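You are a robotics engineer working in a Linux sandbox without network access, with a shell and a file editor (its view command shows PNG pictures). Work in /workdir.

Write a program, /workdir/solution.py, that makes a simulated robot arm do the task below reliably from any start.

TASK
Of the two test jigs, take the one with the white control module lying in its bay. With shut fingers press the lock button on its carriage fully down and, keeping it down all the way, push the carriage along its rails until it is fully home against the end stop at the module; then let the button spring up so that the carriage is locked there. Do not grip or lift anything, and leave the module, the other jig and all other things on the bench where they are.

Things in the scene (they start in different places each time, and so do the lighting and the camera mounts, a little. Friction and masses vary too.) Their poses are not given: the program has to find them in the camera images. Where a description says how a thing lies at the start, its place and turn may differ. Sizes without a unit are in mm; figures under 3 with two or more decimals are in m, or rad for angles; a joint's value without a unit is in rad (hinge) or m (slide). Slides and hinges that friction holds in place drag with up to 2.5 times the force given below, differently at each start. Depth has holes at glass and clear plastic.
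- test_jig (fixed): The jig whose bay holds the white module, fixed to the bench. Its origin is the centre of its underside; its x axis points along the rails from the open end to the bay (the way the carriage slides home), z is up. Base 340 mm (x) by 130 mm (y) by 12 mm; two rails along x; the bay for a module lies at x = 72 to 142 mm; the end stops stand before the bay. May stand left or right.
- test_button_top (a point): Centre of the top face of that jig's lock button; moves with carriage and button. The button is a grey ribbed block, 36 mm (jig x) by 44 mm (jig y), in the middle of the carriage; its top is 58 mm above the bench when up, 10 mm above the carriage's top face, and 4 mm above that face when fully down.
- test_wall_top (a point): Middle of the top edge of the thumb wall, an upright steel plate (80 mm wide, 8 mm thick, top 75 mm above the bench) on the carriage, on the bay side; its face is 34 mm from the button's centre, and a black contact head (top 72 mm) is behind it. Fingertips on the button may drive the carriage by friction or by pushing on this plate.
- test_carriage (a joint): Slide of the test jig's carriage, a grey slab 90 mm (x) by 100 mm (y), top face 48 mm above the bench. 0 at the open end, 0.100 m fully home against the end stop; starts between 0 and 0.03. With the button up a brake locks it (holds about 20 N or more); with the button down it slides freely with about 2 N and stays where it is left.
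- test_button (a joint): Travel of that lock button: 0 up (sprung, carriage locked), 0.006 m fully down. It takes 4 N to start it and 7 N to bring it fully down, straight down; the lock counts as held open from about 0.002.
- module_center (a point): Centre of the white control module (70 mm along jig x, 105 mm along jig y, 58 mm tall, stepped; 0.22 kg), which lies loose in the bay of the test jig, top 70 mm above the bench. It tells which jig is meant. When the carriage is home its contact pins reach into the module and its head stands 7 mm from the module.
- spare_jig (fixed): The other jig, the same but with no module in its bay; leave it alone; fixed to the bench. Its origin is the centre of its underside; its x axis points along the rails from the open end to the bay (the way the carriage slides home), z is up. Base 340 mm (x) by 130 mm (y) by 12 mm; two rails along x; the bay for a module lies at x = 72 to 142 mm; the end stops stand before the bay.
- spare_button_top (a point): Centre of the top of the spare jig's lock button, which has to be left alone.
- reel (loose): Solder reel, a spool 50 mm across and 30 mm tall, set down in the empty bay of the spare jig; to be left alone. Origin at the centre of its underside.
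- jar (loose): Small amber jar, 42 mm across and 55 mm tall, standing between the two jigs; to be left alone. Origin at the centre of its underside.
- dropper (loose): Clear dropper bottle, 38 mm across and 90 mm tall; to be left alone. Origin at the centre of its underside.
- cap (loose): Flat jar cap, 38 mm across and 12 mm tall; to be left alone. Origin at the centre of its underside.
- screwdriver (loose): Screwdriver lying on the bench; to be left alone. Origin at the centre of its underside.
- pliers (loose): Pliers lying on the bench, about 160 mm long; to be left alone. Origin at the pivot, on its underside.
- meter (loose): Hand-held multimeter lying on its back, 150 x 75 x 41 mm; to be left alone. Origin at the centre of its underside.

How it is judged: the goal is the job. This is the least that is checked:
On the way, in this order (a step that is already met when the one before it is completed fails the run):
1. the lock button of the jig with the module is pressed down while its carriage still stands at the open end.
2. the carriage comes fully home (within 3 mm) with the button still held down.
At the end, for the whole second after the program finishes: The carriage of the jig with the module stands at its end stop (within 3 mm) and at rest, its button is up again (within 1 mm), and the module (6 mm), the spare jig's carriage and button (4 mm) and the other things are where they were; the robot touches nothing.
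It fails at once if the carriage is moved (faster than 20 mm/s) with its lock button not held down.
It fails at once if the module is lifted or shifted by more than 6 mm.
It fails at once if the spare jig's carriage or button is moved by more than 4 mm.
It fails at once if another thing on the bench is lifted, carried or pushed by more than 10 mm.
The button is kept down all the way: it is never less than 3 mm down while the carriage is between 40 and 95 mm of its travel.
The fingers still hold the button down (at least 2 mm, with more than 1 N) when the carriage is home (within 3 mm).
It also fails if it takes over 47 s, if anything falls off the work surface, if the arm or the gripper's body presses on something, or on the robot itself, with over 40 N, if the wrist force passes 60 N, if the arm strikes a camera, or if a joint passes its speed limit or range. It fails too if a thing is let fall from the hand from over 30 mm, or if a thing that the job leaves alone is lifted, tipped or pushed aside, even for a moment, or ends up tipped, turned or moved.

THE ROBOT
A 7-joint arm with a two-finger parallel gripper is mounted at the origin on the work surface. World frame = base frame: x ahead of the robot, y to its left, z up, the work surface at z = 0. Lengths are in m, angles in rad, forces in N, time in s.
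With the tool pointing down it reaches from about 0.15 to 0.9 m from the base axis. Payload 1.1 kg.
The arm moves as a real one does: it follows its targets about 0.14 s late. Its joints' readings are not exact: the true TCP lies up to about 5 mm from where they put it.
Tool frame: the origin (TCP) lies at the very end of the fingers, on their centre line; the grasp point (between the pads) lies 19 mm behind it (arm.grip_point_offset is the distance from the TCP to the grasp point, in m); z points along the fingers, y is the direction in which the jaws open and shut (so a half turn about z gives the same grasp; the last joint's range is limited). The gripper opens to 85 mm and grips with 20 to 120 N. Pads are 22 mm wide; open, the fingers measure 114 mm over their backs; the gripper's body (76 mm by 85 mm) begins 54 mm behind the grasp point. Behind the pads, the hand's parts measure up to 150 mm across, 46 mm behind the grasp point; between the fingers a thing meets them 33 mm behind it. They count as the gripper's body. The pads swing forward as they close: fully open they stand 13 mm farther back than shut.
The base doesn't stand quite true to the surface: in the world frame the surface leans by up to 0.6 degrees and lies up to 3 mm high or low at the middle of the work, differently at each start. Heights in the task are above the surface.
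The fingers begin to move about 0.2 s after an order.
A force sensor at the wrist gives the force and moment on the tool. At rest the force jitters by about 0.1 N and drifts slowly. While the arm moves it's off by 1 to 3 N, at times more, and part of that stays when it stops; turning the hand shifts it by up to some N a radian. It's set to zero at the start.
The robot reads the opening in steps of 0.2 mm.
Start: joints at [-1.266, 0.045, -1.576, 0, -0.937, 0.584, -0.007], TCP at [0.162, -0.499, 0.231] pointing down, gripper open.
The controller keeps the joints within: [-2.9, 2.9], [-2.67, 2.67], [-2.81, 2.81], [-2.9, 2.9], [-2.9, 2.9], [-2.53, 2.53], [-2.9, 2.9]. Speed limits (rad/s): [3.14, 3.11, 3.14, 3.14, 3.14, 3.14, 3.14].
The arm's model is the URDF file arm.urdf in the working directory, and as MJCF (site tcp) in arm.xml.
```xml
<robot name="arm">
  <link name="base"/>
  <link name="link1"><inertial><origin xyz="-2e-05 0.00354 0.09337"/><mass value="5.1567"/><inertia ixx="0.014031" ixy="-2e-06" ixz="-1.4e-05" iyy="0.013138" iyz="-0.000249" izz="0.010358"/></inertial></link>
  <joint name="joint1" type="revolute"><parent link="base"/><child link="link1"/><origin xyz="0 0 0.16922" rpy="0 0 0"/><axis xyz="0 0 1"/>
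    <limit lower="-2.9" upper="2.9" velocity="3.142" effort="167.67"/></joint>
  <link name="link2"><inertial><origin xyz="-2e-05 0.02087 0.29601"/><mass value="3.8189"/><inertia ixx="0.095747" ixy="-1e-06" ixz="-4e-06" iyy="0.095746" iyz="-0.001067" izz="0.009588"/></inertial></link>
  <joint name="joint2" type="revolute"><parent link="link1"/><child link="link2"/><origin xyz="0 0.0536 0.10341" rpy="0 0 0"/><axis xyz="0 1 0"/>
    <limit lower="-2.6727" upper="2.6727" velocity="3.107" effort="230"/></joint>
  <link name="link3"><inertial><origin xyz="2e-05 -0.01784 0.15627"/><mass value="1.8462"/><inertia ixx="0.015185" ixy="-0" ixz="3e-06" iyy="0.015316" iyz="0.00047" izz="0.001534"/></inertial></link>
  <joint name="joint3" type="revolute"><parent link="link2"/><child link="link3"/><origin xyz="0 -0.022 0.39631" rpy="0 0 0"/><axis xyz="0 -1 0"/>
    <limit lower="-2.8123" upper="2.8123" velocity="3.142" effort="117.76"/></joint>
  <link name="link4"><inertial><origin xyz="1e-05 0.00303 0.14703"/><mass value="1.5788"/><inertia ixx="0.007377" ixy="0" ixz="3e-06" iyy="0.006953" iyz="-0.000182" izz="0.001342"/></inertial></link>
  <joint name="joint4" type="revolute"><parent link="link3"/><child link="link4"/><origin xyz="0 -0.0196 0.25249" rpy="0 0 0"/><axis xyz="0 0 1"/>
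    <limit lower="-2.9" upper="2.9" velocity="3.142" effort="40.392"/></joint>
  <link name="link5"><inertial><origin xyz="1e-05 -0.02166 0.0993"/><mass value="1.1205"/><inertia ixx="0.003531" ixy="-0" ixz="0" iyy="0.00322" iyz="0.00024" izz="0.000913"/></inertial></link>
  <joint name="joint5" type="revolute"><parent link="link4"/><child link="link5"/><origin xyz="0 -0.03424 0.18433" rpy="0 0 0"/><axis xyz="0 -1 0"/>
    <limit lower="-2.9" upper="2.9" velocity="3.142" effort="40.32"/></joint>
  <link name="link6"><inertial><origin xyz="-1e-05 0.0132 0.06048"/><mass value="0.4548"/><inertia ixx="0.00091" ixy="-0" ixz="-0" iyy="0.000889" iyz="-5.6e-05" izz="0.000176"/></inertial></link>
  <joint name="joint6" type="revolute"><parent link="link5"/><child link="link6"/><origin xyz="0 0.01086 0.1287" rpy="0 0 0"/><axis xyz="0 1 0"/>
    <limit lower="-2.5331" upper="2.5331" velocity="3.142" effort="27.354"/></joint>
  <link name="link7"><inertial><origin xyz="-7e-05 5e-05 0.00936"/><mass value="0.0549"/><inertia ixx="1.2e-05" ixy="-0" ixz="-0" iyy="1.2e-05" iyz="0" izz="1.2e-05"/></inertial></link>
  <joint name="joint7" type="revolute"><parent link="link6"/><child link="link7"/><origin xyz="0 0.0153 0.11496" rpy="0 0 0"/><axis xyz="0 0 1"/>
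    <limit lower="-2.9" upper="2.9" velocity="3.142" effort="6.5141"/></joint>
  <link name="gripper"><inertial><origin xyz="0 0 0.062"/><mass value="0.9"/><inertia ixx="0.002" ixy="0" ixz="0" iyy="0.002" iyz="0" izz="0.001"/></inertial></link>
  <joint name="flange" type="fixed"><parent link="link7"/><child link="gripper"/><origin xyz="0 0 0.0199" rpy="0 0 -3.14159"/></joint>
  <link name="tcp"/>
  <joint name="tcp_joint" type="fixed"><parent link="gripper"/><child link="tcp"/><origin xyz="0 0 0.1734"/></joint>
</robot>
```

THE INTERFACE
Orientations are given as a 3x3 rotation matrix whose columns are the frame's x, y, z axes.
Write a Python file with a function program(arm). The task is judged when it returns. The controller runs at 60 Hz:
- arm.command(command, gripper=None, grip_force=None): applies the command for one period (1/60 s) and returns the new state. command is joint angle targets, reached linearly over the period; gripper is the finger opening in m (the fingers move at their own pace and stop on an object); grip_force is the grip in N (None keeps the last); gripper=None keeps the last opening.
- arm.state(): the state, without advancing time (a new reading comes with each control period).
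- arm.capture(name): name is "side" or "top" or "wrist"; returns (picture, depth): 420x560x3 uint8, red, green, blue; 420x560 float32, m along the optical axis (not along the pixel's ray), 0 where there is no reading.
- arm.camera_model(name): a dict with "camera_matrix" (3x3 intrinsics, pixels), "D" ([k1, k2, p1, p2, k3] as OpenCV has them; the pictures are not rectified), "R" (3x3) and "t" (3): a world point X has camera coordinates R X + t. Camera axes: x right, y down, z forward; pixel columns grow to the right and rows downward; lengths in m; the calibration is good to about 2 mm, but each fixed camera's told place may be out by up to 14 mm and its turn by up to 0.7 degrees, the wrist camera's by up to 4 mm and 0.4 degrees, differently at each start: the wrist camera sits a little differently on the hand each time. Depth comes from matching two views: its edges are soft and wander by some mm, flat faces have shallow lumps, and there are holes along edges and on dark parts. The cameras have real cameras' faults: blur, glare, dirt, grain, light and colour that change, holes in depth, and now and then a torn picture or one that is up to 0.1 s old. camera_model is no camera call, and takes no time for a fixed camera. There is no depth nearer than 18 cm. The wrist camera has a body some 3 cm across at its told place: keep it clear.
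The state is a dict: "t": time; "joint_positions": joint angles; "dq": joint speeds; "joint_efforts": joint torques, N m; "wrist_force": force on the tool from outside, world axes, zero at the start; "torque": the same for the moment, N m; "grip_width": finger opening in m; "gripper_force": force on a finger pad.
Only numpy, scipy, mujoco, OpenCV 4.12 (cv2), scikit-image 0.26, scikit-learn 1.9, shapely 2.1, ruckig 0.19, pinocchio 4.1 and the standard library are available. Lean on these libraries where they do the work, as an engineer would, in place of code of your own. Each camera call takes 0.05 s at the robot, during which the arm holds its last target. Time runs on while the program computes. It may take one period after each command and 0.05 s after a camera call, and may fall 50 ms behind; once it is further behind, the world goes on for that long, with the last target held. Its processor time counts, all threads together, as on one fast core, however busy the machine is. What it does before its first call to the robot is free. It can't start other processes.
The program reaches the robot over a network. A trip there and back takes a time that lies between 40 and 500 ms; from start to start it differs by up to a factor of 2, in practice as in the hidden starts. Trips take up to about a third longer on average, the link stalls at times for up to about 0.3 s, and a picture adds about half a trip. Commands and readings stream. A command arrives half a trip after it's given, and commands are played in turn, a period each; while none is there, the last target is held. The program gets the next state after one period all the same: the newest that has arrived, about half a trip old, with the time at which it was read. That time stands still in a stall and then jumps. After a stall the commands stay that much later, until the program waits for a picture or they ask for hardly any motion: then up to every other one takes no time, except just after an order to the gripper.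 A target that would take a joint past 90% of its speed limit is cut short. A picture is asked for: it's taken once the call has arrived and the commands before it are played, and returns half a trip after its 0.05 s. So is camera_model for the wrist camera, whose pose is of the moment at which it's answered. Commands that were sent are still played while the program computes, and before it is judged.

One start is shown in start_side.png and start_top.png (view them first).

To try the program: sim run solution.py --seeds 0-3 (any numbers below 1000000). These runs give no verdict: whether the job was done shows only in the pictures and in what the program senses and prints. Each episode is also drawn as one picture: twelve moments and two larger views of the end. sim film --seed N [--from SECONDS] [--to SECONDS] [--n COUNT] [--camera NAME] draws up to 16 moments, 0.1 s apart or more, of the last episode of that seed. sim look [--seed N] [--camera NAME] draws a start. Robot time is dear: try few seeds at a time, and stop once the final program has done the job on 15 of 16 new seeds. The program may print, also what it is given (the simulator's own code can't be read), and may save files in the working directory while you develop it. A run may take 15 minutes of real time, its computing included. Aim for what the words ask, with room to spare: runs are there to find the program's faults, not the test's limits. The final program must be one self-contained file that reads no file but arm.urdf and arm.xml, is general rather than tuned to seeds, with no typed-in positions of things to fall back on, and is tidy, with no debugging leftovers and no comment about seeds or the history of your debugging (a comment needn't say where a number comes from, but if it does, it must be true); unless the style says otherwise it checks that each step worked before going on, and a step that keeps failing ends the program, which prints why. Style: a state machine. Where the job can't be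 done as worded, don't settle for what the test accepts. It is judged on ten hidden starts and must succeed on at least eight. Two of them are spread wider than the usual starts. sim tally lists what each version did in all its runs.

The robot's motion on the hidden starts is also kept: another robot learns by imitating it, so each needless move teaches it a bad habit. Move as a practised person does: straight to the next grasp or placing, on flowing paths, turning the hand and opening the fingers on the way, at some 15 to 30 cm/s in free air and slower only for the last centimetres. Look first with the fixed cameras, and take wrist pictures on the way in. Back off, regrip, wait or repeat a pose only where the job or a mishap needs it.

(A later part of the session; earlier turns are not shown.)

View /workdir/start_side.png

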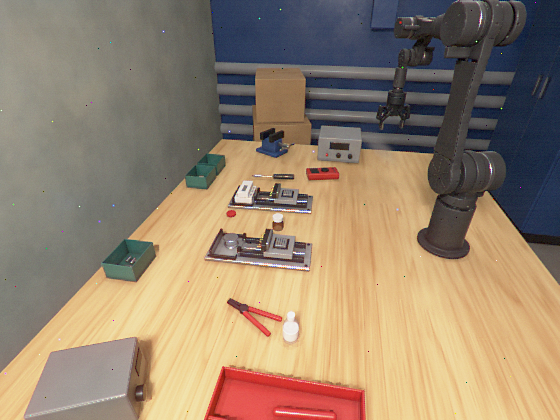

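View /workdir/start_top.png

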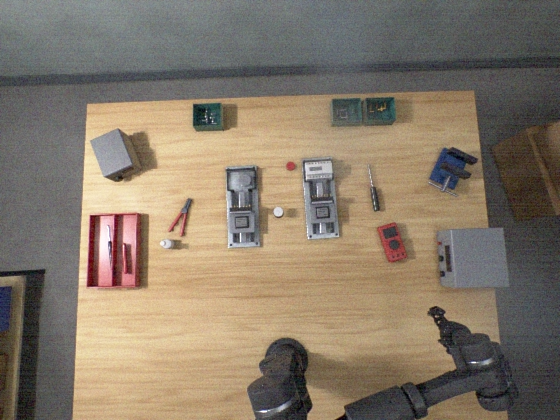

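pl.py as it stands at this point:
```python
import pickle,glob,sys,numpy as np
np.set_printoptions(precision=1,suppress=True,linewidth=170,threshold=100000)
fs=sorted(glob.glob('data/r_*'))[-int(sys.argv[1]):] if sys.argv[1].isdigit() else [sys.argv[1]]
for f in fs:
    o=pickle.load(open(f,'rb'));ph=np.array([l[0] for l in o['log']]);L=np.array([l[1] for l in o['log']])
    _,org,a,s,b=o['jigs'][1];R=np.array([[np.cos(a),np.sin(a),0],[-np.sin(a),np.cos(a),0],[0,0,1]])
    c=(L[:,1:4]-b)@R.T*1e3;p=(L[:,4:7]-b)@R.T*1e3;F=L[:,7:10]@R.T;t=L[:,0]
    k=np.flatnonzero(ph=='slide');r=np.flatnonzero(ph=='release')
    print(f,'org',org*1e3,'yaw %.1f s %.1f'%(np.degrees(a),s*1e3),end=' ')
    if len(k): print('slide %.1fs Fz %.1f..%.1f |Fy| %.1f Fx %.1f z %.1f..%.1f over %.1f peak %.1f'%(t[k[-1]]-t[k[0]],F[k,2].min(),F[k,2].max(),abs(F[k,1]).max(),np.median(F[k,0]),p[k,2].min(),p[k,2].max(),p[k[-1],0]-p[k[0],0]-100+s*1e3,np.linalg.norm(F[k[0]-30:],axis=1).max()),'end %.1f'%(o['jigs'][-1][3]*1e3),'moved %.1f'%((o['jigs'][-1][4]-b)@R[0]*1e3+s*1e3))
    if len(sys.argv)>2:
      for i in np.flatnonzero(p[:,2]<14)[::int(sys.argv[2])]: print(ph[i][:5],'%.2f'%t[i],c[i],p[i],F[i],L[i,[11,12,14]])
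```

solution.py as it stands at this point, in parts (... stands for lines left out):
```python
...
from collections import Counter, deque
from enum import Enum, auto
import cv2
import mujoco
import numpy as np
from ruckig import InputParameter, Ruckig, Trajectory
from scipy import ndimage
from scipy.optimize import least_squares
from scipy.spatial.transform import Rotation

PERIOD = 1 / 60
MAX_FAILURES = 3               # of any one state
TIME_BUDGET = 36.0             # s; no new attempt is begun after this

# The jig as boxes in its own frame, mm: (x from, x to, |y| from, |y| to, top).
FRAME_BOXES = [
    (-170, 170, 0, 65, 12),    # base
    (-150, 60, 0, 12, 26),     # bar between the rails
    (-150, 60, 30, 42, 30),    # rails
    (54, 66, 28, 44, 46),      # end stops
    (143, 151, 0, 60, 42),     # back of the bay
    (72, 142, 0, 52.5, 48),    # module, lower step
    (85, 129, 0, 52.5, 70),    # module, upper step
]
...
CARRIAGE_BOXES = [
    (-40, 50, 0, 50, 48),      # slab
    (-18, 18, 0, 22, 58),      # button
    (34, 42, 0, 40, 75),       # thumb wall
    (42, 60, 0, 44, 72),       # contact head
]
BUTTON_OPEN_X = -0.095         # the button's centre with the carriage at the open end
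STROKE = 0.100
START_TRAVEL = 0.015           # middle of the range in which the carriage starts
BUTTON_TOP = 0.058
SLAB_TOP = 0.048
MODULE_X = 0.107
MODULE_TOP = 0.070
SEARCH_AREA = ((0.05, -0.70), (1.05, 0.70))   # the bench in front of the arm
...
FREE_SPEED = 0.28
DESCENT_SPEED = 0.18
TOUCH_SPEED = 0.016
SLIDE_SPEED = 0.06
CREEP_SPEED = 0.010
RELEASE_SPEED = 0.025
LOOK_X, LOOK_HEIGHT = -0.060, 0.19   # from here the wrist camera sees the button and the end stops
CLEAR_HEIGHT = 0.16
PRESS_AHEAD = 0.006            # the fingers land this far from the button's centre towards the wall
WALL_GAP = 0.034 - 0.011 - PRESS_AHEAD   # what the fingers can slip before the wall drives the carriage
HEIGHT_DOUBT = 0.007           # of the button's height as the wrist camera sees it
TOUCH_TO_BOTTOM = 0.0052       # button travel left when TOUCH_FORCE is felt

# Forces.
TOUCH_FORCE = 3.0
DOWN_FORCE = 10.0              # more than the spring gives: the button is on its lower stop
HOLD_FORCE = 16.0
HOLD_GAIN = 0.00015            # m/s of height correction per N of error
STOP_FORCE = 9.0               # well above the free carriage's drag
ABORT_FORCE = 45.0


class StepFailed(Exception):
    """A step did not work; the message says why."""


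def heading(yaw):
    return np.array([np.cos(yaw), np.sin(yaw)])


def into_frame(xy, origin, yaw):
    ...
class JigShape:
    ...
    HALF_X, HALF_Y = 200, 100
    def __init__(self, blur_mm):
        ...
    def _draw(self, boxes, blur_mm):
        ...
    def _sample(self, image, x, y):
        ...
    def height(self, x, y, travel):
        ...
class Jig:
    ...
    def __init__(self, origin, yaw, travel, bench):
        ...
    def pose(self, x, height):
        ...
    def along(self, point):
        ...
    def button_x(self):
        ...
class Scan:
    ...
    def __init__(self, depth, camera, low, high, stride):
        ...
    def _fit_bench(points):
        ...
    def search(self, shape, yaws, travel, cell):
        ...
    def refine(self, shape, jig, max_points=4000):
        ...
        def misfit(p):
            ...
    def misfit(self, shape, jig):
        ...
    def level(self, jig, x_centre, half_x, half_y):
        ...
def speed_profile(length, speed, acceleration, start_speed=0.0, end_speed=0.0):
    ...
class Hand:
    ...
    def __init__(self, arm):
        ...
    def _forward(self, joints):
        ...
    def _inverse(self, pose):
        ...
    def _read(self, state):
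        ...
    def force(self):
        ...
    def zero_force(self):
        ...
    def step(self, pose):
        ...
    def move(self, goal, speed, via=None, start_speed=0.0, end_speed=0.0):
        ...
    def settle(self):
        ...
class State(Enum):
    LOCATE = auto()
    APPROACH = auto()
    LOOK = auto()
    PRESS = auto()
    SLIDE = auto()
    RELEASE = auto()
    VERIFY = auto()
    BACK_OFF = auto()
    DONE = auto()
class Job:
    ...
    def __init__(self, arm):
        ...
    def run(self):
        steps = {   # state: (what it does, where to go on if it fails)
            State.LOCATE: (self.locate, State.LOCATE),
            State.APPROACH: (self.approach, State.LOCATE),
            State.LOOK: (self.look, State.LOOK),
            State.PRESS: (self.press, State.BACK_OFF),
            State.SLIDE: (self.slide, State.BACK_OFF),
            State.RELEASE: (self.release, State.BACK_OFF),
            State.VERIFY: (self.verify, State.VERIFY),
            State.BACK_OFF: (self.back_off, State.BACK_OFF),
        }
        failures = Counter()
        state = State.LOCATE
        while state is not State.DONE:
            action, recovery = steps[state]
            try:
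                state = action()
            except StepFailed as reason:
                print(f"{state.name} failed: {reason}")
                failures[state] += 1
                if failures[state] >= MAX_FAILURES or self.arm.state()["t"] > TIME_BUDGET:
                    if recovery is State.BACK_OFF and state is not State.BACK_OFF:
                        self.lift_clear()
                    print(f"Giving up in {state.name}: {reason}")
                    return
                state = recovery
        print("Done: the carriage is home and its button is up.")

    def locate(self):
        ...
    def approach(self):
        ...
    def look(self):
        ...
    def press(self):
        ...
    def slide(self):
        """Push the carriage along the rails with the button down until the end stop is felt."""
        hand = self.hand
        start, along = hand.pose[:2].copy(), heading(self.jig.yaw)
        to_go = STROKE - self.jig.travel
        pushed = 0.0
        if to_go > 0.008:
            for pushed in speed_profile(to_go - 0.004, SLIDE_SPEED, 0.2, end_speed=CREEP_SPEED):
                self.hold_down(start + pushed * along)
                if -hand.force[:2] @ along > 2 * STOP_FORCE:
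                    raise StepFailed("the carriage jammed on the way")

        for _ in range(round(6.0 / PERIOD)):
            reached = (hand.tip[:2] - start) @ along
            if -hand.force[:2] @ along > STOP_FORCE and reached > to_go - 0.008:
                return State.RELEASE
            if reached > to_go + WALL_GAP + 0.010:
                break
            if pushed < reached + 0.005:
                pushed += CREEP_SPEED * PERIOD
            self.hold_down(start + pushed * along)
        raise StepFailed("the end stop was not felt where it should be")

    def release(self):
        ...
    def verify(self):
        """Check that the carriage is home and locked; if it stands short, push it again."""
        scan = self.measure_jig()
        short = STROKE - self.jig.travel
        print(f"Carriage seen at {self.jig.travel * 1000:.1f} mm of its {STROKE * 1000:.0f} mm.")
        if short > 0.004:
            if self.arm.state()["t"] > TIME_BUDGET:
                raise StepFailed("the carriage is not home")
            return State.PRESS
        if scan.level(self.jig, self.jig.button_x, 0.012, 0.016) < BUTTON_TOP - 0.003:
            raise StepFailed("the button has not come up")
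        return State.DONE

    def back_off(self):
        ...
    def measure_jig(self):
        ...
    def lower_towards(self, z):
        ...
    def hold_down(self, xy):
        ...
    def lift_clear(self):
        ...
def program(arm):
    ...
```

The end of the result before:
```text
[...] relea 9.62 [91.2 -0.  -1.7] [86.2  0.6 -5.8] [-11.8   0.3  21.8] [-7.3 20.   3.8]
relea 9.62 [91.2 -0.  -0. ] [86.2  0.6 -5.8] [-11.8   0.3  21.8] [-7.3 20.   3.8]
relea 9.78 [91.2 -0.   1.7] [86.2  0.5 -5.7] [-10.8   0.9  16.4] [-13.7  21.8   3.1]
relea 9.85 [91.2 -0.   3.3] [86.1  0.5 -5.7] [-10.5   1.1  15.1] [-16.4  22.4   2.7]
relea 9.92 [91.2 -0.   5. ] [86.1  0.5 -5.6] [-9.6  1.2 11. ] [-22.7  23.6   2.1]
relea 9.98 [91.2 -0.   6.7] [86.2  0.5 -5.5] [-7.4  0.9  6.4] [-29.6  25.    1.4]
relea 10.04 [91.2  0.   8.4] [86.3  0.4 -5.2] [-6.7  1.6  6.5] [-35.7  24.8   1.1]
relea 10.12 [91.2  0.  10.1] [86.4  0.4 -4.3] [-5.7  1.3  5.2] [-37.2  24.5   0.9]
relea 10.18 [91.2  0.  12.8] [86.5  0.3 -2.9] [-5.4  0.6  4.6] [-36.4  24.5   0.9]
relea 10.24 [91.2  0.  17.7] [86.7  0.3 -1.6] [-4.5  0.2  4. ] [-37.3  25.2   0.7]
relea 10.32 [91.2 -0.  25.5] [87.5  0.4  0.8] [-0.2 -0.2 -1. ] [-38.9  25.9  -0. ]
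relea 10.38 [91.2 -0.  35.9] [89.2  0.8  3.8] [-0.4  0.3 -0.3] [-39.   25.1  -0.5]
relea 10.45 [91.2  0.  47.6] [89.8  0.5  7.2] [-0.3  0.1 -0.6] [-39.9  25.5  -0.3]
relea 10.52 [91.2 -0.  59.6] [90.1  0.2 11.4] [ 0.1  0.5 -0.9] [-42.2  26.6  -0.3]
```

```bash
cd /workdir; python - <<'E'
s=open('solution.py').read()
def r(a,b):
    global s
    assert s.count(a)==1,a
    s=s.replace(a,b)
r('TIME_BUDGET = 36.0 ','TIME_BUDGET = 30.0 ')
r('''STOP_FORCE = 9.0               # well above the free carriage's drag
''','''USUAL_DRAG = 4.0               # of the free carriage, where the stroke is too short to measure it
STOP_FORCE = 5.0               # rise above the drag that marks the end stop
JAM_FORCE = 18.0
''')
r('''HEIGHT_DOUBT =''','''MAX_LEAD = 0.008               # of the target over the fingers near the end stop; bounds the push
HEIGHT_DOUBT =''')
r('''    """A step did not work; the message says why."""
''','''    """A step did not work. The message says why; `retry` overrides the state to go on with."""

    def __init__(self, reason, retry=None):
        super().__init__(reason)
        self.retry = retry
''')
r("state = recovery\n","state = reason.retry or recovery\n")
a=s.index("        pushed = 0.0\n");b=s.index('        raise StepFailed("the end stop was not')
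s=s[:a]+'''        pushed, drags = 0.0, []
        if to_go > 0.008:
            for pushed in speed_profile(to_go - 0.002, SLIDE_SPEED, 0.2, end_speed=CREEP_SPEED):
                self.hold_down(start + pushed * along)
                drags.append(-hand.force[:2] @ along)
                if drags[-1] > JAM_FORCE:
                    raise StepFailed("the carriage jammed on the way")
        drag = np.median(drags[-30:]) if to_go > 0.04 else USUAL_DRAG

        for _ in range(round(6.0 / PERIOD)):
            reached = (hand.tip[:2] - start) @ along
            if -hand.force[:2] @ along > drag + STOP_FORCE and reached > to_go - 0.006:
                return State.RELEASE
            if reached > to_go + WALL_GAP + 0.010:
                break
            if pushed < reached + MAX_LEAD:
                pushed += CREEP_SPEED * PERIOD
            self.hold_down(start + pushed * along)
'''+s[b:]
r('''        short = STROKE - self.jig.travel
''','')
r('''        if short > 0.004:
            if self.arm.state()["t"] > TIME_BUDGET:
                raise StepFailed("the carriage is not home")
            return State.PRESS
''','''        if self.jig.travel < STROKE - 0.003:
            raise StepFailed("the carriage is not home", retry=State.PRESS)
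''')
open('solution.py','w').write(s)
E
cat solution.py wrap.txt > dev.py; sim run dev.py --seeds 4-7; python pl.py 4
# stress: light press and a stop threshold friction cannot reach, so the fingers slip to the wall
sed -e 's/^STOP_FORCE = 5.0/STOP_FORCE = 19.0/; s/^HOLD_FORCE = 16.0/HOLD_FORCE = 11.0/;s/^MAX_LEAD = 0.008/MAX_LEAD = 0.012/' dev.py > dev2.py; sim run dev2.py --seeds 8; python pl.py 1 8
```

```text
seed 4: ran (12.13 s, 0.12 s of it while the program computed)
  peaks (forces smoothed over 0.04 s; joint_speed as a share of its limit): {'wrist_N': 24.67, 'joint_speed': 0.24}
  printed:
    Carriage seen at 101.3 mm of its 100 mm.
    Done: the carriage is home and its button is up.
    data/r_1799217789643.pkl
seed 5: ran (11.7 s, 0.12 s of it while the program computed)
  peaks (forces smoothed over 0.04 s; joint_speed as a share of its limit): {'wrist_N': 27.77, 'joint_speed': 0.16}
  printed:
    Carriage seen at 101.2 mm of its 100 mm.
    Done: the carriage is home and its button is up.
    data/r_1799217789022.pkl
seed 6: ran (13.53 s, 0.19 s of it while the program computed)
  peaks (forces smoothed over 0.04 s; joint_speed as a share of its limit): {'wrist_N': 26.46, 'joint_speed': 0.21}
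  printed:
    Carriage seen at 100.8 mm of its 100 mm.
    Done: the carriage is home and its button is up.
    data/r_1799217790160.pkl
seed 7: ran (11.54 s, 0.12 s of it while the program computed)
  peaks (forces smoothed over 0.04 s; joint_speed as a share of its limit): {'wrist_N': 29.74, 'joint_speed': 0.19}
  printed:
    Carriage seen at 100.6 mm of its 100 mm.
    Done: the carriage is home and its button is up.
    data/r_1799217788987.pkl
seed 4 drawn, picture: /workdir/pics/film_14_4.png
seed 5 drawn, picture: /workdir/pics/film_14_5.png
seed 6 drawn, picture: /workdir/pics/film_14_6.png
seed 7 drawn, picture: /workdir/pics/film_14_7.png
4 run
data/r_1799217788987.pkl org [588.6 -81.7] yaw -10.6 s 24.7 slide 2.4s Fz 14.6..26.7 |Fy| 7.2 Fx -3.3 z -8.6..-8.0 over 1.1 peak 29.6 end 100.6 moved 99.7
data/r_1799217789022.pkl org [ 654.5 -224.8] yaw 10.2 s 14.8 slide 2.7s Fz 12.6..26.0 |Fy| 10.2 Fx -2.2 z -5.6..-5.0 over 0.3 peak 27.9 end 101.2 moved 99.3
data/r_1799217789643.pkl org [612.2 241.7] yaw -34.7 s 27.5 slide 2.2s Fz 13.1..24.1 |Fy| 3.3 Fx -3.8 z -3.0..-2.8 over 0.1 peak 24.9 end 101.3 moved 99.8
data/r_1799217790160.pkl org [672.  162.2] yaw -31.3 s 7.4 slide 3.0s Fz 12.7..25.7 |Fy| 7.9 Fx -2.6 z -9.6..-9.1 over 1.6 peak 27.0 end 100.8 moved 100.8
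seed 8: ran (37.98 s, 0.33 s of it while the program computed)
  peaks (forces smoothed over 0.04 s; joint_speed as a share of its limit): {'wrist_N': 37.22, 'joint_speed': 0.24}
  printed:
    SLIDE failed: the end stop was not felt where it should be
    SLIDE failed: the end stop was not felt where it should be
    SLIDE failed: the end stop was not felt where it should be
    Giving up in SLIDE: the end stop was not felt where it should be
    data/r_1799217825850.pkl
seed 8 drawn, picture: /workdir/pics/film_15_8.png
1 run
data/r_1799217825850.pkl org [534.9 192.5] yaw 13.7 s 19.1 slide 29.9s Fz -9.8..30.1 |Fy| 6.5 Fx -16.0 z -8.5..95.4 over 30.6 peak 37.1 end 101.6 moved 100.9
press 5.40 [ 6. -0.  7.] [ 5.2 -0.1 13.4] [ 0.3 -0.4  0.1] [-18.6  16.2   2.3]
press 5.53 [ 6.  -0.   5.4] [ 5.7 -0.1  8.1] [-0.3 -0.  -0.1] [-15.9  14.8   2.3]
press 5.66 [ 6.  -0.   3.3] [6.5 0.1 7. ] [-0.2 -0.1 -0.1] [-12.   13.4   2.3]
press 5.80 [ 6.  -0.   1.1] [6.5 0.1 4.9] [ 0.4  0.5 -0. ] [-12.7  13.7   2.3]
press 5.92 [ 6. -0. -1.] [6.2 0.  2.6] [0.2 0.1 0.1] [-13.1  13.7   2.3]
press 6.07 [ 6.  -0.  -3.1] [6.1 0.  0.1] [-0.3 -0.1 -0.1] [-13.1  13.7   2.3]
press 6.19 [ 6.  -0.  -5.3] [ 6.   0.  -1.9] [0.1 0.3 0.1] [-13.1  13.6   2.3]
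press 6.33 [ 6.  -0.  -7.4] [ 6.1  0.  -3.8] [-0.5  0.5  4.4] [-11.1  12.1   2.5]
press 6.46 [ 6.  -0.  -9.5] [ 6.1  0.  -5.7] [-1.   0.   5.3] [-10.8  12.    2.6]
press 6.59 [ 6.  -0.  -9.7] [ 6.1  0.  -7.8] [-1.2 -0.2  6.5] [-11.   11.8   2.6]
slide 6.73 [ 6.1 -0.  -9.7] [ 6.5  0.1 -8.2] [-2.2 -0.6 15.5] [-7.3 10.6  2.6]
slide 6.87 [ 8.  -0.  -9.6] [ 6.5  0.1 -8.2] [-2.1 -0.8 15.2] [-5.8 11.3  2.7]
slide 7.00 [13.4  0.  -9.4] [ 7.1  0.1 -8.4] [-2.4 -1.5 26.2] [ 1.4 16.3  2.5]
slide 7.13 [21.1 -0.  -9.2] [11.   0.2 -8.3] [-2.8 -4.  24.2] [ 0.9 17.3  2.8]
slide 7.27 [29.1 -0.  -8.9] [17.5  0.4 -8.3] [-2.7 -6.4 22.2] [-1.8 17.2  2.9]
slide 7.40 [37.1 -0.  -8.7] [25.   0.4 -8.3] [-3.4 -6.1 21.4] [-3.7 17.3  2.8]
slide 7.53 [45.1 -0.  -8.5] [32.4  0.5 -8.3] [-2.4 -5.9 21.5] [-4.7 17.8  2.9]
slide 7.67 [53.2 -0.  -8.3] [40.7  0.5 -8.3] [-2.9 -5.2 19.6] [-5.8 18.3  2.9]
slide 7.80 [61.2 -0.  -8.1] [48.5  0.6 -8.3] [-2.4 -4.8 19.1] [-6.7 18.8  2.9]
slide 7.92 [69.2 -0.  -8. ] [55.8  0.6 -8.2] [-2.7 -5.3 17.5] [-7.6 19.1  3. ]
slide 8.07 [76.9 -0.  -7.8] [64.2  0.6 -8.2] [-2.6 -4.2 16.6] [-8.5 19.5  3. ]
slide 8.20 [82.3 -0.  -7.7] [72.1  0.7 -8.2] [-3.  -4.7 16.6] [-10.4  19.3   3. ]
slide 8.32 [84.5 -0.  -7.6] [78.4  0.7 -8.2] [-1.9 -4.1 15.6] [-12.8  18.5   2.8]
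slide 8.47 [85.9 -0.  -7.5] [82.5  0.7 -8.2] [-1.9 -3.8 14.9] [-12.8  18.9   2.8]
slide 8.60 [87.2 -0.  -7.5] [84.1  0.8 -8.2] [-2.4 -3.9 14.8] [-11.8  19.8   2.9]
slide 8.73 [88.5 -0.  -7.4] [85.3  0.8 -8.2] [-2.2 -3.5 14. ] [-11.8  20.2   2.9]
slide 8.87 [89.9 -0.  -7.3] [86.6  0.8 -8.2] [-2.  -3.4 13.6] [-12.1  20.3   2.9]
slide 8.99 [91.2 -0.  -7.3] [87.8  0.8 -8.2] [-2.  -3.7 13.4] [-12.3  20.4   3. ]
slide 9.12 [92.5  0.  -7.2] [88.5  0.8 -8.2] [-4.4 -3.5 15. ] [-12.   20.9   3.2]
slide 9.27 [93.9  0.  -7.1] [88.6  0.8 -8.3] [-7.6 -2.7 17.6] [-11.2  21.7   3.6]
slide 9.40 [95.2 -0.  -7. ] [88.7  0.7 -8.3] [-10.3  -2.5  19.7] [-10.7  22.5   3.9]
slide 9.53 [96.5 -0.  -6.8] [88.8  0.7 -8.3] [-13.1  -1.8  21.4] [-10.4  23.3   4.3]
slide 9.67 [97.9 -0.  -6.6] [88.8  0.7 -8.4] [-14.9  -1.7  22.5] [-10.8  23.5   5. ]
slide 9.79 [99.2 -0.  -6.4] [88.9  0.7 -8.4] [-16.2  -1.3  23.2] [-10.   24.5   5.6]
slide 9.93 [100.5  -0.   -6.1] [89.   0.7 -8.4] [-18.   -0.7  23.8] [-10.2  25.1   6.3]
slide 10.06 [101.    0.   -5.9] [89.   0.7 -8.4] [-19.9  -0.3  24.4] [-10.3  25.8   7. ]
slide 10.20 [101.2  -0.   -5.6] [89.1  0.7 -8.4] [-21.2  -0.2  24.7] [-11.6  26.1   7.5]
slide 10.33 [101.2  -0.   -5.3] [89.1  0.6 -8.4] [-21.3  -0.1  23.5] [-11.6  27.    7.6]
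slide 10.46 [101.2  -0.   -5.1] [89.1  0.6 -8.4] [-21.4  -0.1  22.6] [-12.2  27.5   7.5]
slide 10.60 [101.2  -0.   -4.8] [89.1  0.6 -8.4] [-20.7  -0.2  22.4] [-13.2  27.9   7.3]
slide 10.73 [101.2  -0.   -4.6] [89.1  0.6 -8.4] [-20.5  -0.1  20.6] [-14.1  27.9   7.3]
slide 10.87 [101.2  -0.   -4.4] [89.1  0.7 -8.3] [-20.   -0.3  19.5] [-15.   28.    7.3]
slide 11.00 [101.2  -0.   -4.3] [89.1  0.6 -8.3] [-19.9  -0.3  19.4] [-15.7  28.3   7.2]
slide 11.02 [101.2  -0.   -4.1] [89.1  0.6 -8.3] [-19.9  -0.1  19.4] [-15.8  28.3   7.2]
slide 11.27 [101.2  -0.   -3.9] [89.1  0.6 -8.3] [-19.4  -0.1  19.2] [-16.3  28.5   7.1]
slide 11.40 [101.2  -0.   -3.8] [89.3  0.6 -8.2] [-14.9  -0.3  15. ] [-17.   27.6   7. ]
slide 11.53 [102.5  -0.   -3.8] [94.   0.9 -7.3] [-5.3 -0.2  6.2] [-17.1  25.2   4.4]
slide 11.66 [103.9  -0.   -3.9] [94.9  0.9 -7.1] [-5.5 -0.2  5.9] [-17.1  25.9   4.7]
slide 11.80 [105.2  -0.   -4. ] [96.6  1.  -7.2] [-5.7 -0.2  6.2] [-17.9  25.8   4.6]
slide 11.93 [106.5  -0.   -4.1] [98.3  1.  -7.3] [-5.6 -0.1  6. ] [-18.   25.8   4.7]
slide 12.07 [107.9  -0.   -4.2] [100.    1.1  -7.4] [-5.7 -0.2  6. ] [-18.1  25.8   4.7]
slide 12.20 [109.2  -0.   -4.3] [101.3   1.1  -7.5] [-6.   0.2  6.3] [-18.1  25.8   4.7]
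slide 12.33 [110.5  -0.   -4.3] [102.6   1.1  -7.6] [-5.9  0.4  6.5] [-18.2  25.8   4.8]
slide 12.47 [111.9  -0.   -4.4] [103.9   1.1  -7.7] [-5.7  0.   6.7] [-18.3  25.9   4.8]
slide 12.59 [113.2  -0.   -4.5] [104.7   1.1  -7.8] [-7.8  0.4  8.7] [-17.7  26.    5. ]
slide 12.73 [114.5  -0.   -4.6] [104.7   1.1  -7.8] [-12.2   0.6  12.5] [-16.1  26.7   5.4]
slide 12.87 [115.9  -0.   -4.5] [104.6   1.   -7.8] [-16.2   0.7  15.8] [-14.9  27.3   5.8]
slide 13.00 [116.7  -0.   -4.4] [104.6   1.   -7.8] [-19.1   1.2  18.2] [-14.   27.8   6.6]
slide 13.13 [116.7  -0.   -4.2] [104.6   1.   -7.8] [-21.2   0.9  19.7] [-14.6  27.8   7.3]
slide 13.27 [116.7  -0.   -4.1] [104.6   1.1  -7.8] [-21.3   1.   19.1] [-14.2  28.4   7.4]
slide 13.40 [116.7  -0.   -3.9] [104.6   1.1  -7.8] [-21.1   0.9  18.4] [-14.8  28.7   7.3]
slide 13.53 [116.7  -0.   -3.8] [104.6   1.1  -7.7] [-20.8   0.9  17.8] [-15.4  28.9   7.2]
slide 13.66 [116.7  -0.   -3.6] [104.5   1.   -7.8] [-20.7   1.1  17.4] [-15.9  29.    7.2]
slide 13.80 [116.7  -0.   -3.5] [104.5   1.   -7.7] [-20.3   1.   16.7] [-16.4  29.2   7.1]
slide 13.93 [116.7  -0.   -3.4] [104.5   1.   -7.7] [-20.3   1.1  16.4] [-16.9  29.3   7.1]
slide 14.07 [116.7  -0.   -3.3] [104.6   1.   -7.7] [-20.1   1.1  15.9] [-17.3  29.4   7. ]
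slide 14.20 [116.7  -0.   -3.2] [104.5   1.   -7.8] [-20.    1.   15.4] [-17.7  29.5   7. ]
slide 14.32 [116.7  -0.   -3.1] [104.6   1.   -7.7] [-19.8   1.1  15.2] [-18.1  29.6   7. ]
back_ 14.47 [116.7  -0.   -2.4] [104.5   1.   -7.7] [-19.7   1.1  14.9] [-18.4  29.6   6.9]
back_ 14.59 [116.7  -0.    0.9] [104.6   1.   -7.7] [-18.9   1.1  13.2] [-21.9  30.2   6.8]
back_ 14.73 [116.7  -0.    4.2] [104.5   1.1  -7.6] [-15.6   1.3   3. ] [-34.5  32.9   5.9]
back_ 14.86 [116.7   0.    7.6] [104.5   1.   -7.4] [-12.2   1.5  -5.9] [-44.7  35.4   5. ]
back_ 15.00 [116.7  -0.   10.9] [104.5   1.   -6.6] [-11.6   1.1  -5.2] [-50.8  34.8   4.7]
back_ 15.13 [116.7  -0.   15.9] [104.5   1.   -4. ] [-11.1   1.3  -5.1] [-49.1  34.4   4.7]
back_ 15.27 [116.7  -0.   30.2] [104.6   0.9  -1.1] [-9.6  1.1 -9.6] [-52.2  36.3   4.4]
back_ 15.39 [116.7  -0.   53.1] [104.7   0.8   3.8] [-9.3  0.6 -9.5] [-55.4  36.9   4. ]
press 17.33 [87.   0.1  6.8] [86.7 -0.7 13.3] [-0.1  0.3  0.1] [-24.2  16.8   2.6]
press 17.47 [87.   0.1  5.2] [86.9 -0.2  8. ] [-0.2 -0.2 -0.2] [-21.9  15.    2.5]
press 17.60 [87.   0.1  3. ] [87.6  0.   7. ] [-0.1 -0.  -0. ] [-18.   13.7   2.5]
press 17.60 [87.   0.1  1.8] [87.6  0.   7. ] [0. 0. 0.] [-18.   13.7   2.5]
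press 17.88 [87.   0.1 -0.1] [87.   0.1  3.4] [ 0.2  0.2 -0.2] [-18.6  14.    2.5]
press 18.01 [87.   0.1 -2.2] [87.1  0.1  2.1] [ 0.2  0.1 -0. ] [-18.7  14.    2.5]
press 18.13 [87.   0.1 -4.4] [87.1  0.1  0.3] [ 0.2  0.1 -0.1] [-18.9  14.    2.5]
press 18.27 [87.   0.1 -6.5] [87.   0.1 -2. ] [0.6 0.1 0.2] [-19.1  14.    2.5]
press 18.40 [87.   0.1 -8.6] [87.   0.1 -3.6] [-0.5  0.   4.1] [-16.8  12.6   2.7]
press 18.53 [87.   0.1 -9.6] [87.   0.1 -5.6] [-1.4 -0.   5.4] [-16.4  12.5   2.8]
press 18.68 [87.   0.1 -9.7] [87.1  0.1 -7.8] [-1.2 -0.   6.3] [-16.6  12.2   2.8]
slide 18.81 [87.6  0.1 -9.7] [87.1  0.1 -8.2] [-2.7 -0.2 15. ] [-13.2  11.1   3.2]
slide 18.93 [89.   0.1 -9.6] [87.1  0.1 -8.2] [-3.3 -0.1 16.8] [-9.9 13.8  3.3]
slide 19.07 [90.3  0.1 -9.4] [87.3  0.1 -8.4] [-8.1 -0.5 27.4] [-5.  17.6  3.5]
slide 19.20 [91.6  0.1 -9.1] [87.3  0.1 -8.4] [-10.1  -0.7  28.4] [-5.5 18.1  3.8]
slide 19.34 [93.   0.1 -8.7] [87.4  0.1 -8.4] [-12.5  -0.9  29.5] [-5.6 19.3  4. ]
slide 19.48 [94.3  0.1 -8.3] [87.5  0.1 -8.4] [-14.4  -0.9  30. ] [-5.9 20.2  4.6]
slide 19.61 [95.6  0.1 -8. ] [87.5  0.1 -8.4] [-16.   -0.9  29.8] [-6.3 21.2  5.2]
slide 19.74 [97.   0.1 -7.6] [87.6  0.2 -8.4] [-17.6  -1.1  29.9] [-6.7 22.2  5.9]
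slide 19.88 [98.3  0.1 -7.2] [87.7  0.2 -8.4] [-19.1  -1.3  29.7] [-7.1 23.1  6.5]
slide 20.01 [99.6  0.1 -6.8] [87.7  0.2 -8.5] [-20.7  -1.5  29.6] [-7.5 24.1  7.2]
slide 20.13 [99.8  0.1 -6.5] [87.8  0.2 -8.5] [-22.   -1.6  29.6] [-8.2 24.8  7.8]
slide 20.27 [99.8  0.1 -6.1] [87.8  0.2 -8.5] [-22.3  -1.7  28.6] [-9.2 25.4  8. ]
slide 20.40 [99.8  0.1 -5.8] [87.7  0.2 -8.5] [-22.1  -1.8  27.1] [-10.1  26.1   7.9]
slide 20.54 [99.8  0.1 -5.4] [87.8  0.1 -8.4] [-21.6  -1.7  25.7] [-11.5  26.4   7.8]
slide 20.68 [99.8  0.1 -5.2] [87.8  0.2 -8.4] [-21.1  -1.6  24.5] [-12.7  26.7   7.6]
slide 20.81 [99.8  0.1 -4.9] [87.7  0.2 -8.4] [-20.8  -1.6  23.5] [-13.9  27.    7.5]
slide 20.94 [99.8  0.1 -4.6] [87.7  0.2 -8.4] [-20.5  -1.5  22.7] [-14.9  27.2   7.5]
slide 21.07 [99.8  0.1 -4.4] [87.7  0.2 -8.4] [-20.4  -1.5  21.8] [-15.8  27.4   7.4]
slide 21.20 [99.8  0.1 -4.2] [87.7  0.2 -8.3] [-20.   -1.5  21. ] [-16.7  27.6   7.3]
slide 21.34 [99.8  0.1 -4. ] [87.7  0.2 -8.3] [-19.9  -1.5  20.4] [-17.5  27.8   7.2]
slide 21.48 [99.8  0.1 -3.8] [87.7  0.1 -8.3] [-19.7  -1.6  19.8] [-18.3  28.    7.1]
slide 21.60 [99.8  0.1 -3.6] [87.7  0.2 -8.3] [-19.4  -1.6  18.9] [-19.   28.1   7.1]
slide 21.73 [99.8  0.1 -3.5] [87.7  0.1 -8.3] [-19.3  -1.6  18.5] [-19.6  28.3   7.1]
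slide 21.88 [100.5   0.1  -3.4] [90.   0.4 -7.9] [-6.7 -0.2  6.6] [-20.3  26.4   4.9]
slide 22.01 [101.8   0.1  -3.5] [93.   0.7 -7. ] [-5.2 -0.7  6. ] [-16.2  25.9   4.7]
slide 22.14 [103.1   0.1  -3.6] [94.5  0.8 -6.8] [-5.4 -0.7  5.7] [-17.5  25.8   4.6]
slide 22.27 [104.5   0.1  -3.7] [96.  1. -7.] [-5.6 -0.4  5.7] [-17.9  25.8   4.6]
slide 22.40 [105.8   0.1  -3.8] [97.6  1.1 -7.1] [-5.4 -0.7  5.8] [-18.   25.8   4.6]
slide 22.54 [107.1   0.1  -3.9] [99.4  1.3 -7.2] [-5.4 -0.4  5.6] [-18.1  25.8   4.7]
slide 22.68 [108.5   0.1  -4. ] [100.7   1.4  -7.3] [-5.5 -0.6  6.1] [-18.1  25.9   4.7]
slide 22.80 [109.8   0.1  -4.1] [101.9   1.5  -7.4] [-5.7 -0.9  6.1] [-18.2  25.9   4.7]
slide 22.94 [111.1   0.1  -4.2] [103.2   1.7  -7.5] [-5.6 -0.6  6.2] [-18.3  25.9   4.8]
slide 23.07 [112.5   0.1  -4.3] [104.5   1.8  -7.6] [-5.9 -0.6  6.4] [-18.4  25.9   4.8]
slide 23.21 [113.8   0.1  -4.4] [104.6   1.8  -7.7] [-10.   -0.9  10.5] [-16.9  26.4   5.2]
slide 23.33 [115.1   0.1  -4.4] [104.7   1.8  -7.7] [-13.9  -1.4  13.7] [-15.6  26.9   5.6]
slide 23.47 [116.5   0.1  -4.3] [104.6   1.8  -7.7] [-17.6  -1.1  17.1] [-14.5  27.6   6. ]
slide 23.61 [116.6   0.1  -4.1] [104.6   1.8  -7.6] [-20.2  -1.1  19.1] [-14.2  27.8   7. ]
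slide 23.74 [116.6   0.1  -4. ] [104.6   1.8  -7.6] [-21.   -1.   19.5] [-14.3  28.1   7.3]
slide 23.87 [116.6   0.1  -3.8] [104.6   1.8  -7.6] [-20.9  -1.   18.7] [-14.5  28.6   7.3]
slide 24.01 [116.6   0.1  -3.7] [104.6   1.8  -7.6] [-20.7  -1.1  18. ] [-15.2  28.8   7.2]
slide 24.14 [116.6   0.1  -3.5] [104.6   1.8  -7.6] [-20.4  -1.   17.5] [-15.7  28.9   7.1]
slide 24.27 [116.6   0.1  -3.4] [104.6   1.8  -7.6] [-20.2  -1.2  16.9] [-16.2  29.    7.1]
slide 24.41 [116.6   0.1  -3.3] [104.5   1.8  -7.6] [-20.1  -1.1  16.4] [-16.7  29.2   7. ]
slide 24.53 [116.6   0.1  -3.2] [104.6   1.8  -7.6] [-19.9  -0.9  16. ] [-17.1  29.3   7. ]
slide 24.68 [116.6   0.1  -3.1] [104.5   1.8  -7.6] [-19.7  -1.1  15.6] [-17.5  29.4   7. ]
back_ 24.81 [116.6   0.1  -2.8] [104.6   1.8  -7.6] [-19.6  -0.9  15.3] [-17.9  29.5   6.9]
back_ 24.93 [116.6   0.1   0.1] [104.5   1.8  -7.6] [-19.4  -1.   14.4] [-19.5  29.7   6.8]
back_ 25.07 [116.6   0.1   3.4] [104.5   1.8  -7.5] [-16.5  -0.8   6.6] [-30.2  31.9   6.2]
back_ 25.21 [116.6   0.1   6.8] [104.5   1.8  -7.3] [-12.4  -0.4  -5.3] [-43.4  35.    5.1]
back_ 25.34 [116.6   0.1  10.1] [104.5   1.8  -6.2] [-10.7  -0.4  -5.4] [-50.5  34.5   4.6]
back_ 25.48 [116.6   0.1  14.2] [104.5   1.8  -3.1] [-10.8   0.   -6.2] [-48.7  34.3   4.7]
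back_ 25.61 [116.6   0.1  25.5] [104.6   1.8  -0.2] [-9.5 -0.1 -9.5] [-52.9  36.3   4.2]
back_ 25.73 [116.6   0.1  46.9] [104.8   1.8   6.3] [-9.1 -0.2 -8.5] [-55.8  37.    3.9]
press 27.88 [87.8  0.2  6.4] [87.4 -0.1 10.3] [-0.4 -0.1  0.2] [-23.8  16.1   2.6]
press 28.02 [87.8  0.2  4.3] [88.   0.3  7.7] [0.1 0.  0.2] [-19.4  14.2   2.5]
press 28.15 [87.8  0.2  2.1] [88.4  0.4  6.2] [-0.2  0.1 -0. ] [-18.4  13.9   2.5]
press 28.28 [87.8  0.2 -0. ] [88.1  0.4  3.7] [-0.1 -0.  -0.3] [-19.1  14.2   2.5]
press 28.43 [87.8  0.2 -2.1] [87.9  0.2  1.2] [ 0.2  0.1 -0.5] [-19.2  14.1   2.5]
press 28.55 [87.8  0.2 -4.3] [87.8  0.2 -0.9] [ 0.2  0.  -0.3] [-19.2  14.    2.5]
press 28.68 [87.8  0.2 -6.4] [87.9  0.2 -2.9] [-0.5  0.1  2.9] [-18.1  13.2   2.6]
press 28.82 [87.8  0.2 -8.5] [87.9  0.2 -4.8] [-1.4  0.1  4.9] [-16.5  12.5   2.8]
press 28.96 [87.8  0.2 -9.6] [87.9  0.2 -6.9] [-1.3  0.   6.2] [-16.7  12.3   2.8]
press 29.09 [87.8  0.2 -9.6] [87.9  0.2 -8.2] [-2.6 -0.  14.3] [-14.   11.3   3. ]
slide 29.23 [89.1  0.2 -9.6] [88.   0.2 -8.2] [-3.1 -0.2 14. ] [-12.   11.9   3.2]
slide 29.36 [90.5  0.2 -9.5] [88.   0.2 -8.3] [-4.6 -0.2 24.6] [-6.7 16.9  3.3]
slide 29.48 [91.8  0.2 -9.2] [88.2  0.2 -8.4] [-8.7 -0.6 27.2] [-5.4 17.8  3.6]
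slide 29.62 [93.1  0.2 -8.9] [88.2  0.3 -8.4] [-11.3  -1.   28.5] [-5.8 18.8  3.9]
slide 29.76 [94.5  0.2 -8.5] [88.3  0.3 -8.4] [-13.7  -0.9  29.5] [-5.9 19.9  4.2]
slide 29.89 [95.8  0.2 -8.2] [88.4  0.3 -8.4] [-15.4  -1.4  29.6] [-6.3 20.8  4.9]
slide 30.02 [97.1  0.2 -7.8] [88.4  0.3 -8.5] [-16.9  -1.4  29.6] [-6.6 21.7  5.5]
slide 30.15 [98.5  0.2 -7.4] [88.5  0.3 -8.5] [-18.1  -1.3  29.5] [-7.  22.6  6.1]
slide 30.28 [99.8  0.2 -7. ] [88.5  0.3 -8.5] [-20.   -1.5  29.4] [-7.4 23.6  6.8]
slide 30.43 [100.6   0.2  -6.7] [88.6  0.3 -8.5] [-21.3  -1.6  29.6] [-7.8 24.6  7.5]
slide 30.55 [100.6   0.2  -6.3] [88.6  0.3 -8.5] [-22.3  -1.7  29.4] [-9.3 24.9  7.9]
slide 30.69 [100.8   0.2  -5.9] [88.6  0.3 -8.5] [-21.9  -1.6  27.4] [-9.4 26.   7.9]
slide 30.82 [100.8   0.2  -5.6] [88.6  0.3 -8.4] [-21.6  -1.6  25. ] [-9.8 26.8  7.8]
slide 30.96 [100.8   0.2  -5.4] [88.6  0.3 -8.4] [-21.3  -1.7  23.8] [-11.   27.2   7.7]
slide 31.09 [100.8   0.2  -5.1] [88.6  0.3 -8.4] [-21.   -1.6  22.7] [-12.1  27.4   7.6]
slide 31.23 [100.8   0.2  -4.9] [88.6  0.3 -8.4] [-20.6  -1.5  21.9] [-13.1  27.6   7.5]
slide 31.36 [100.8   0.2  -4.7] [88.6  0.3 -8.3] [-20.3  -1.7  21.1] [-13.9  27.8   7.5]
slide 31.49 [100.8   0.2  -4.5] [88.6  0.3 -8.4] [-20.4  -1.7  20.7] [-14.8  28.1   7.3]
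slide 31.62 [100.8   0.2  -4.3] [88.6  0.3 -8.3] [-19.8  -1.6  19.7] [-15.5  28.2   7.3]
slide 31.75 [100.8   0.2  -4.1] [88.6  0.3 -8.3] [-19.4  -1.6  19. ] [-16.2  28.2   7.3]
slide 31.88 [101.5   0.2  -4. ] [91.1  0.5 -7.9] [-6.4 -1.   6.3] [-17.2  26.4   4.9]
slide 32.02 [102.8   0.2  -4.1] [94.1  0.8 -7.3] [-5.6 -0.7  6. ] [-16.7  25.9   4.6]
slide 32.15 [104.1   0.2  -4.2] [95.2  0.9 -7.4] [-5.9 -0.6  5.9] [-17.6  25.9   4.7]
slide 32.29 [105.5   0.2  -4.3] [97.   1.1 -7.6] [-5.8 -0.9  6.4] [-17.9  25.8   4.7]
slide 32.42 [106.8   0.2  -4.4] [98.7  1.3 -7.7] [-6.3 -0.9  6.1] [-17.9  25.9   4.8]
slide 32.56 [108.1   0.2  -4.5] [100.2   1.4  -7.8] [-6.3 -0.5  6.1] [-18.   25.8   4.8]
slide 32.69 [109.5   0.2  -4.6] [101.4   1.5  -7.9] [-6.  -0.6  6.6] [-18.1  25.9   4.8]
slide 32.83 [110.8   0.2  -4.7] [102.7   1.7  -8. ] [-6.1 -1.   6.4] [-18.2  25.9   4.9]
slide 32.96 [112.1   0.2  -4.8] [104.    1.8  -8.1] [-6.3 -0.8  6.4] [-18.3  25.9   4.9]
slide 33.09 [113.5   0.2  -4.9] [104.7   1.9  -8.2] [-8.9 -0.7  9.4] [-17.3  26.1   5.2]
slide 33.22 [114.8   0.2  -4.9] [104.6   1.9  -8.2] [-12.7  -1.3  12.8] [-16.   26.8   5.6]
slide 33.36 [116.1   0.2  -4.8] [104.6   1.8  -8.1] [-17.   -1.3  16.3] [-14.7  27.5   6. ]
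slide 33.49 [116.6   0.2  -4.7] [104.6   1.8  -8.1] [-19.7  -0.4  18.7] [-13.9  28.    6.8]
slide 33.62 [116.6   0.2  -4.5] [104.6   1.8  -8.1] [-21.2  -0.3  19.7] [-14.5  27.9   7.3]
slide 33.76 [116.6   0.2  -4.4] [104.5   1.8  -8.1] [-21.1  -0.5  18.8] [-14.4  28.5   7.3]
slide 33.89 [116.6   0.2  -4.2] [104.5   1.8  -8.1] [-20.8  -0.4  18.1] [-15.   28.7   7.2]
slide 34.02 [116.6   0.2  -4.1] [104.5   1.8  -8.1] [-20.7  -0.3  17.6] [-15.6  28.9   7.2]
slide 34.15 [116.6   0.2  -3.9] [104.6   1.8  -8.1] [-20.6  -0.5  17.1] [-16.1  29.    7.1]
slide 34.29 [116.6   0.2  -3.8] [104.5   1.8  -8.1] [-20.3  -0.3  16.6] [-16.6  29.1   7.1]
slide 34.42 [116.6   0.2  -3.7] [104.5   1.8  -8.1] [-20.1  -0.4  16.1] [-17.1  29.3   7. ]
slide 34.56 [116.6   0.2  -3.6] [104.5   1.8  -8.1] [-20.   -0.3  15.8] [-17.5  29.4   7. ]
slide 34.69 [116.6   0.2  -3.5] [104.5   1.8  -8.1] [-19.8  -0.2  15.3] [-17.9  29.5   6.9]
slide 34.82 [116.6   0.2  -3.4] [104.5   1.8  -8.1] [-19.6  -0.3  15. ] [-18.2  29.5   6.9]
slide 34.96 [116.6   0.2  -3.4] [104.5   1.8  -8.1] [-19.5  -0.2  14.7] [-18.5  29.6   6.9]
slide 35.09 [116.6   0.2  -3.3] [104.5   1.8  -8.1] [-19.4  -0.1  14.5] [-18.8  29.7   6.8]
slide 35.23 [116.6   0.2  -1.9] [104.5   1.8  -8.1] [-19.3  -0.2  14.2] [-19.1  29.8   6.8]
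slide 35.36 [116.6   0.2   1.5] [104.5   1.8  -8. ] [-18.   -0.1  10.1] [-25.9  31.    6.5]
slide 35.48 [116.6   0.2   4.8] [104.5   1.8  -7.9] [-14.6   0.    0.3] [-37.5  33.5   5.6]
slide 35.62 [116.6   0.2   8.2] [104.4   1.8  -7.5] [-11.7   0.1  -5. ] [-49.9  34.8   4.7]
slide 35.76 [116.6   0.2  11.6] [104.5   1.8  -4.9] [-11.2   0.1  -4.5] [-49.   34.2   4.7]
slide 35.89 [116.6   0.2  18.2] [104.6   1.8  -1.9] [-9.8 -0.4 -9.6] [-50.9  35.8   4.5]
slide 36.02 [116.6   0.2  35.2] [104.7   1.8   2.3] [-9.1 -0.3 -9.2] [-54.7  36.6   4. ]
```

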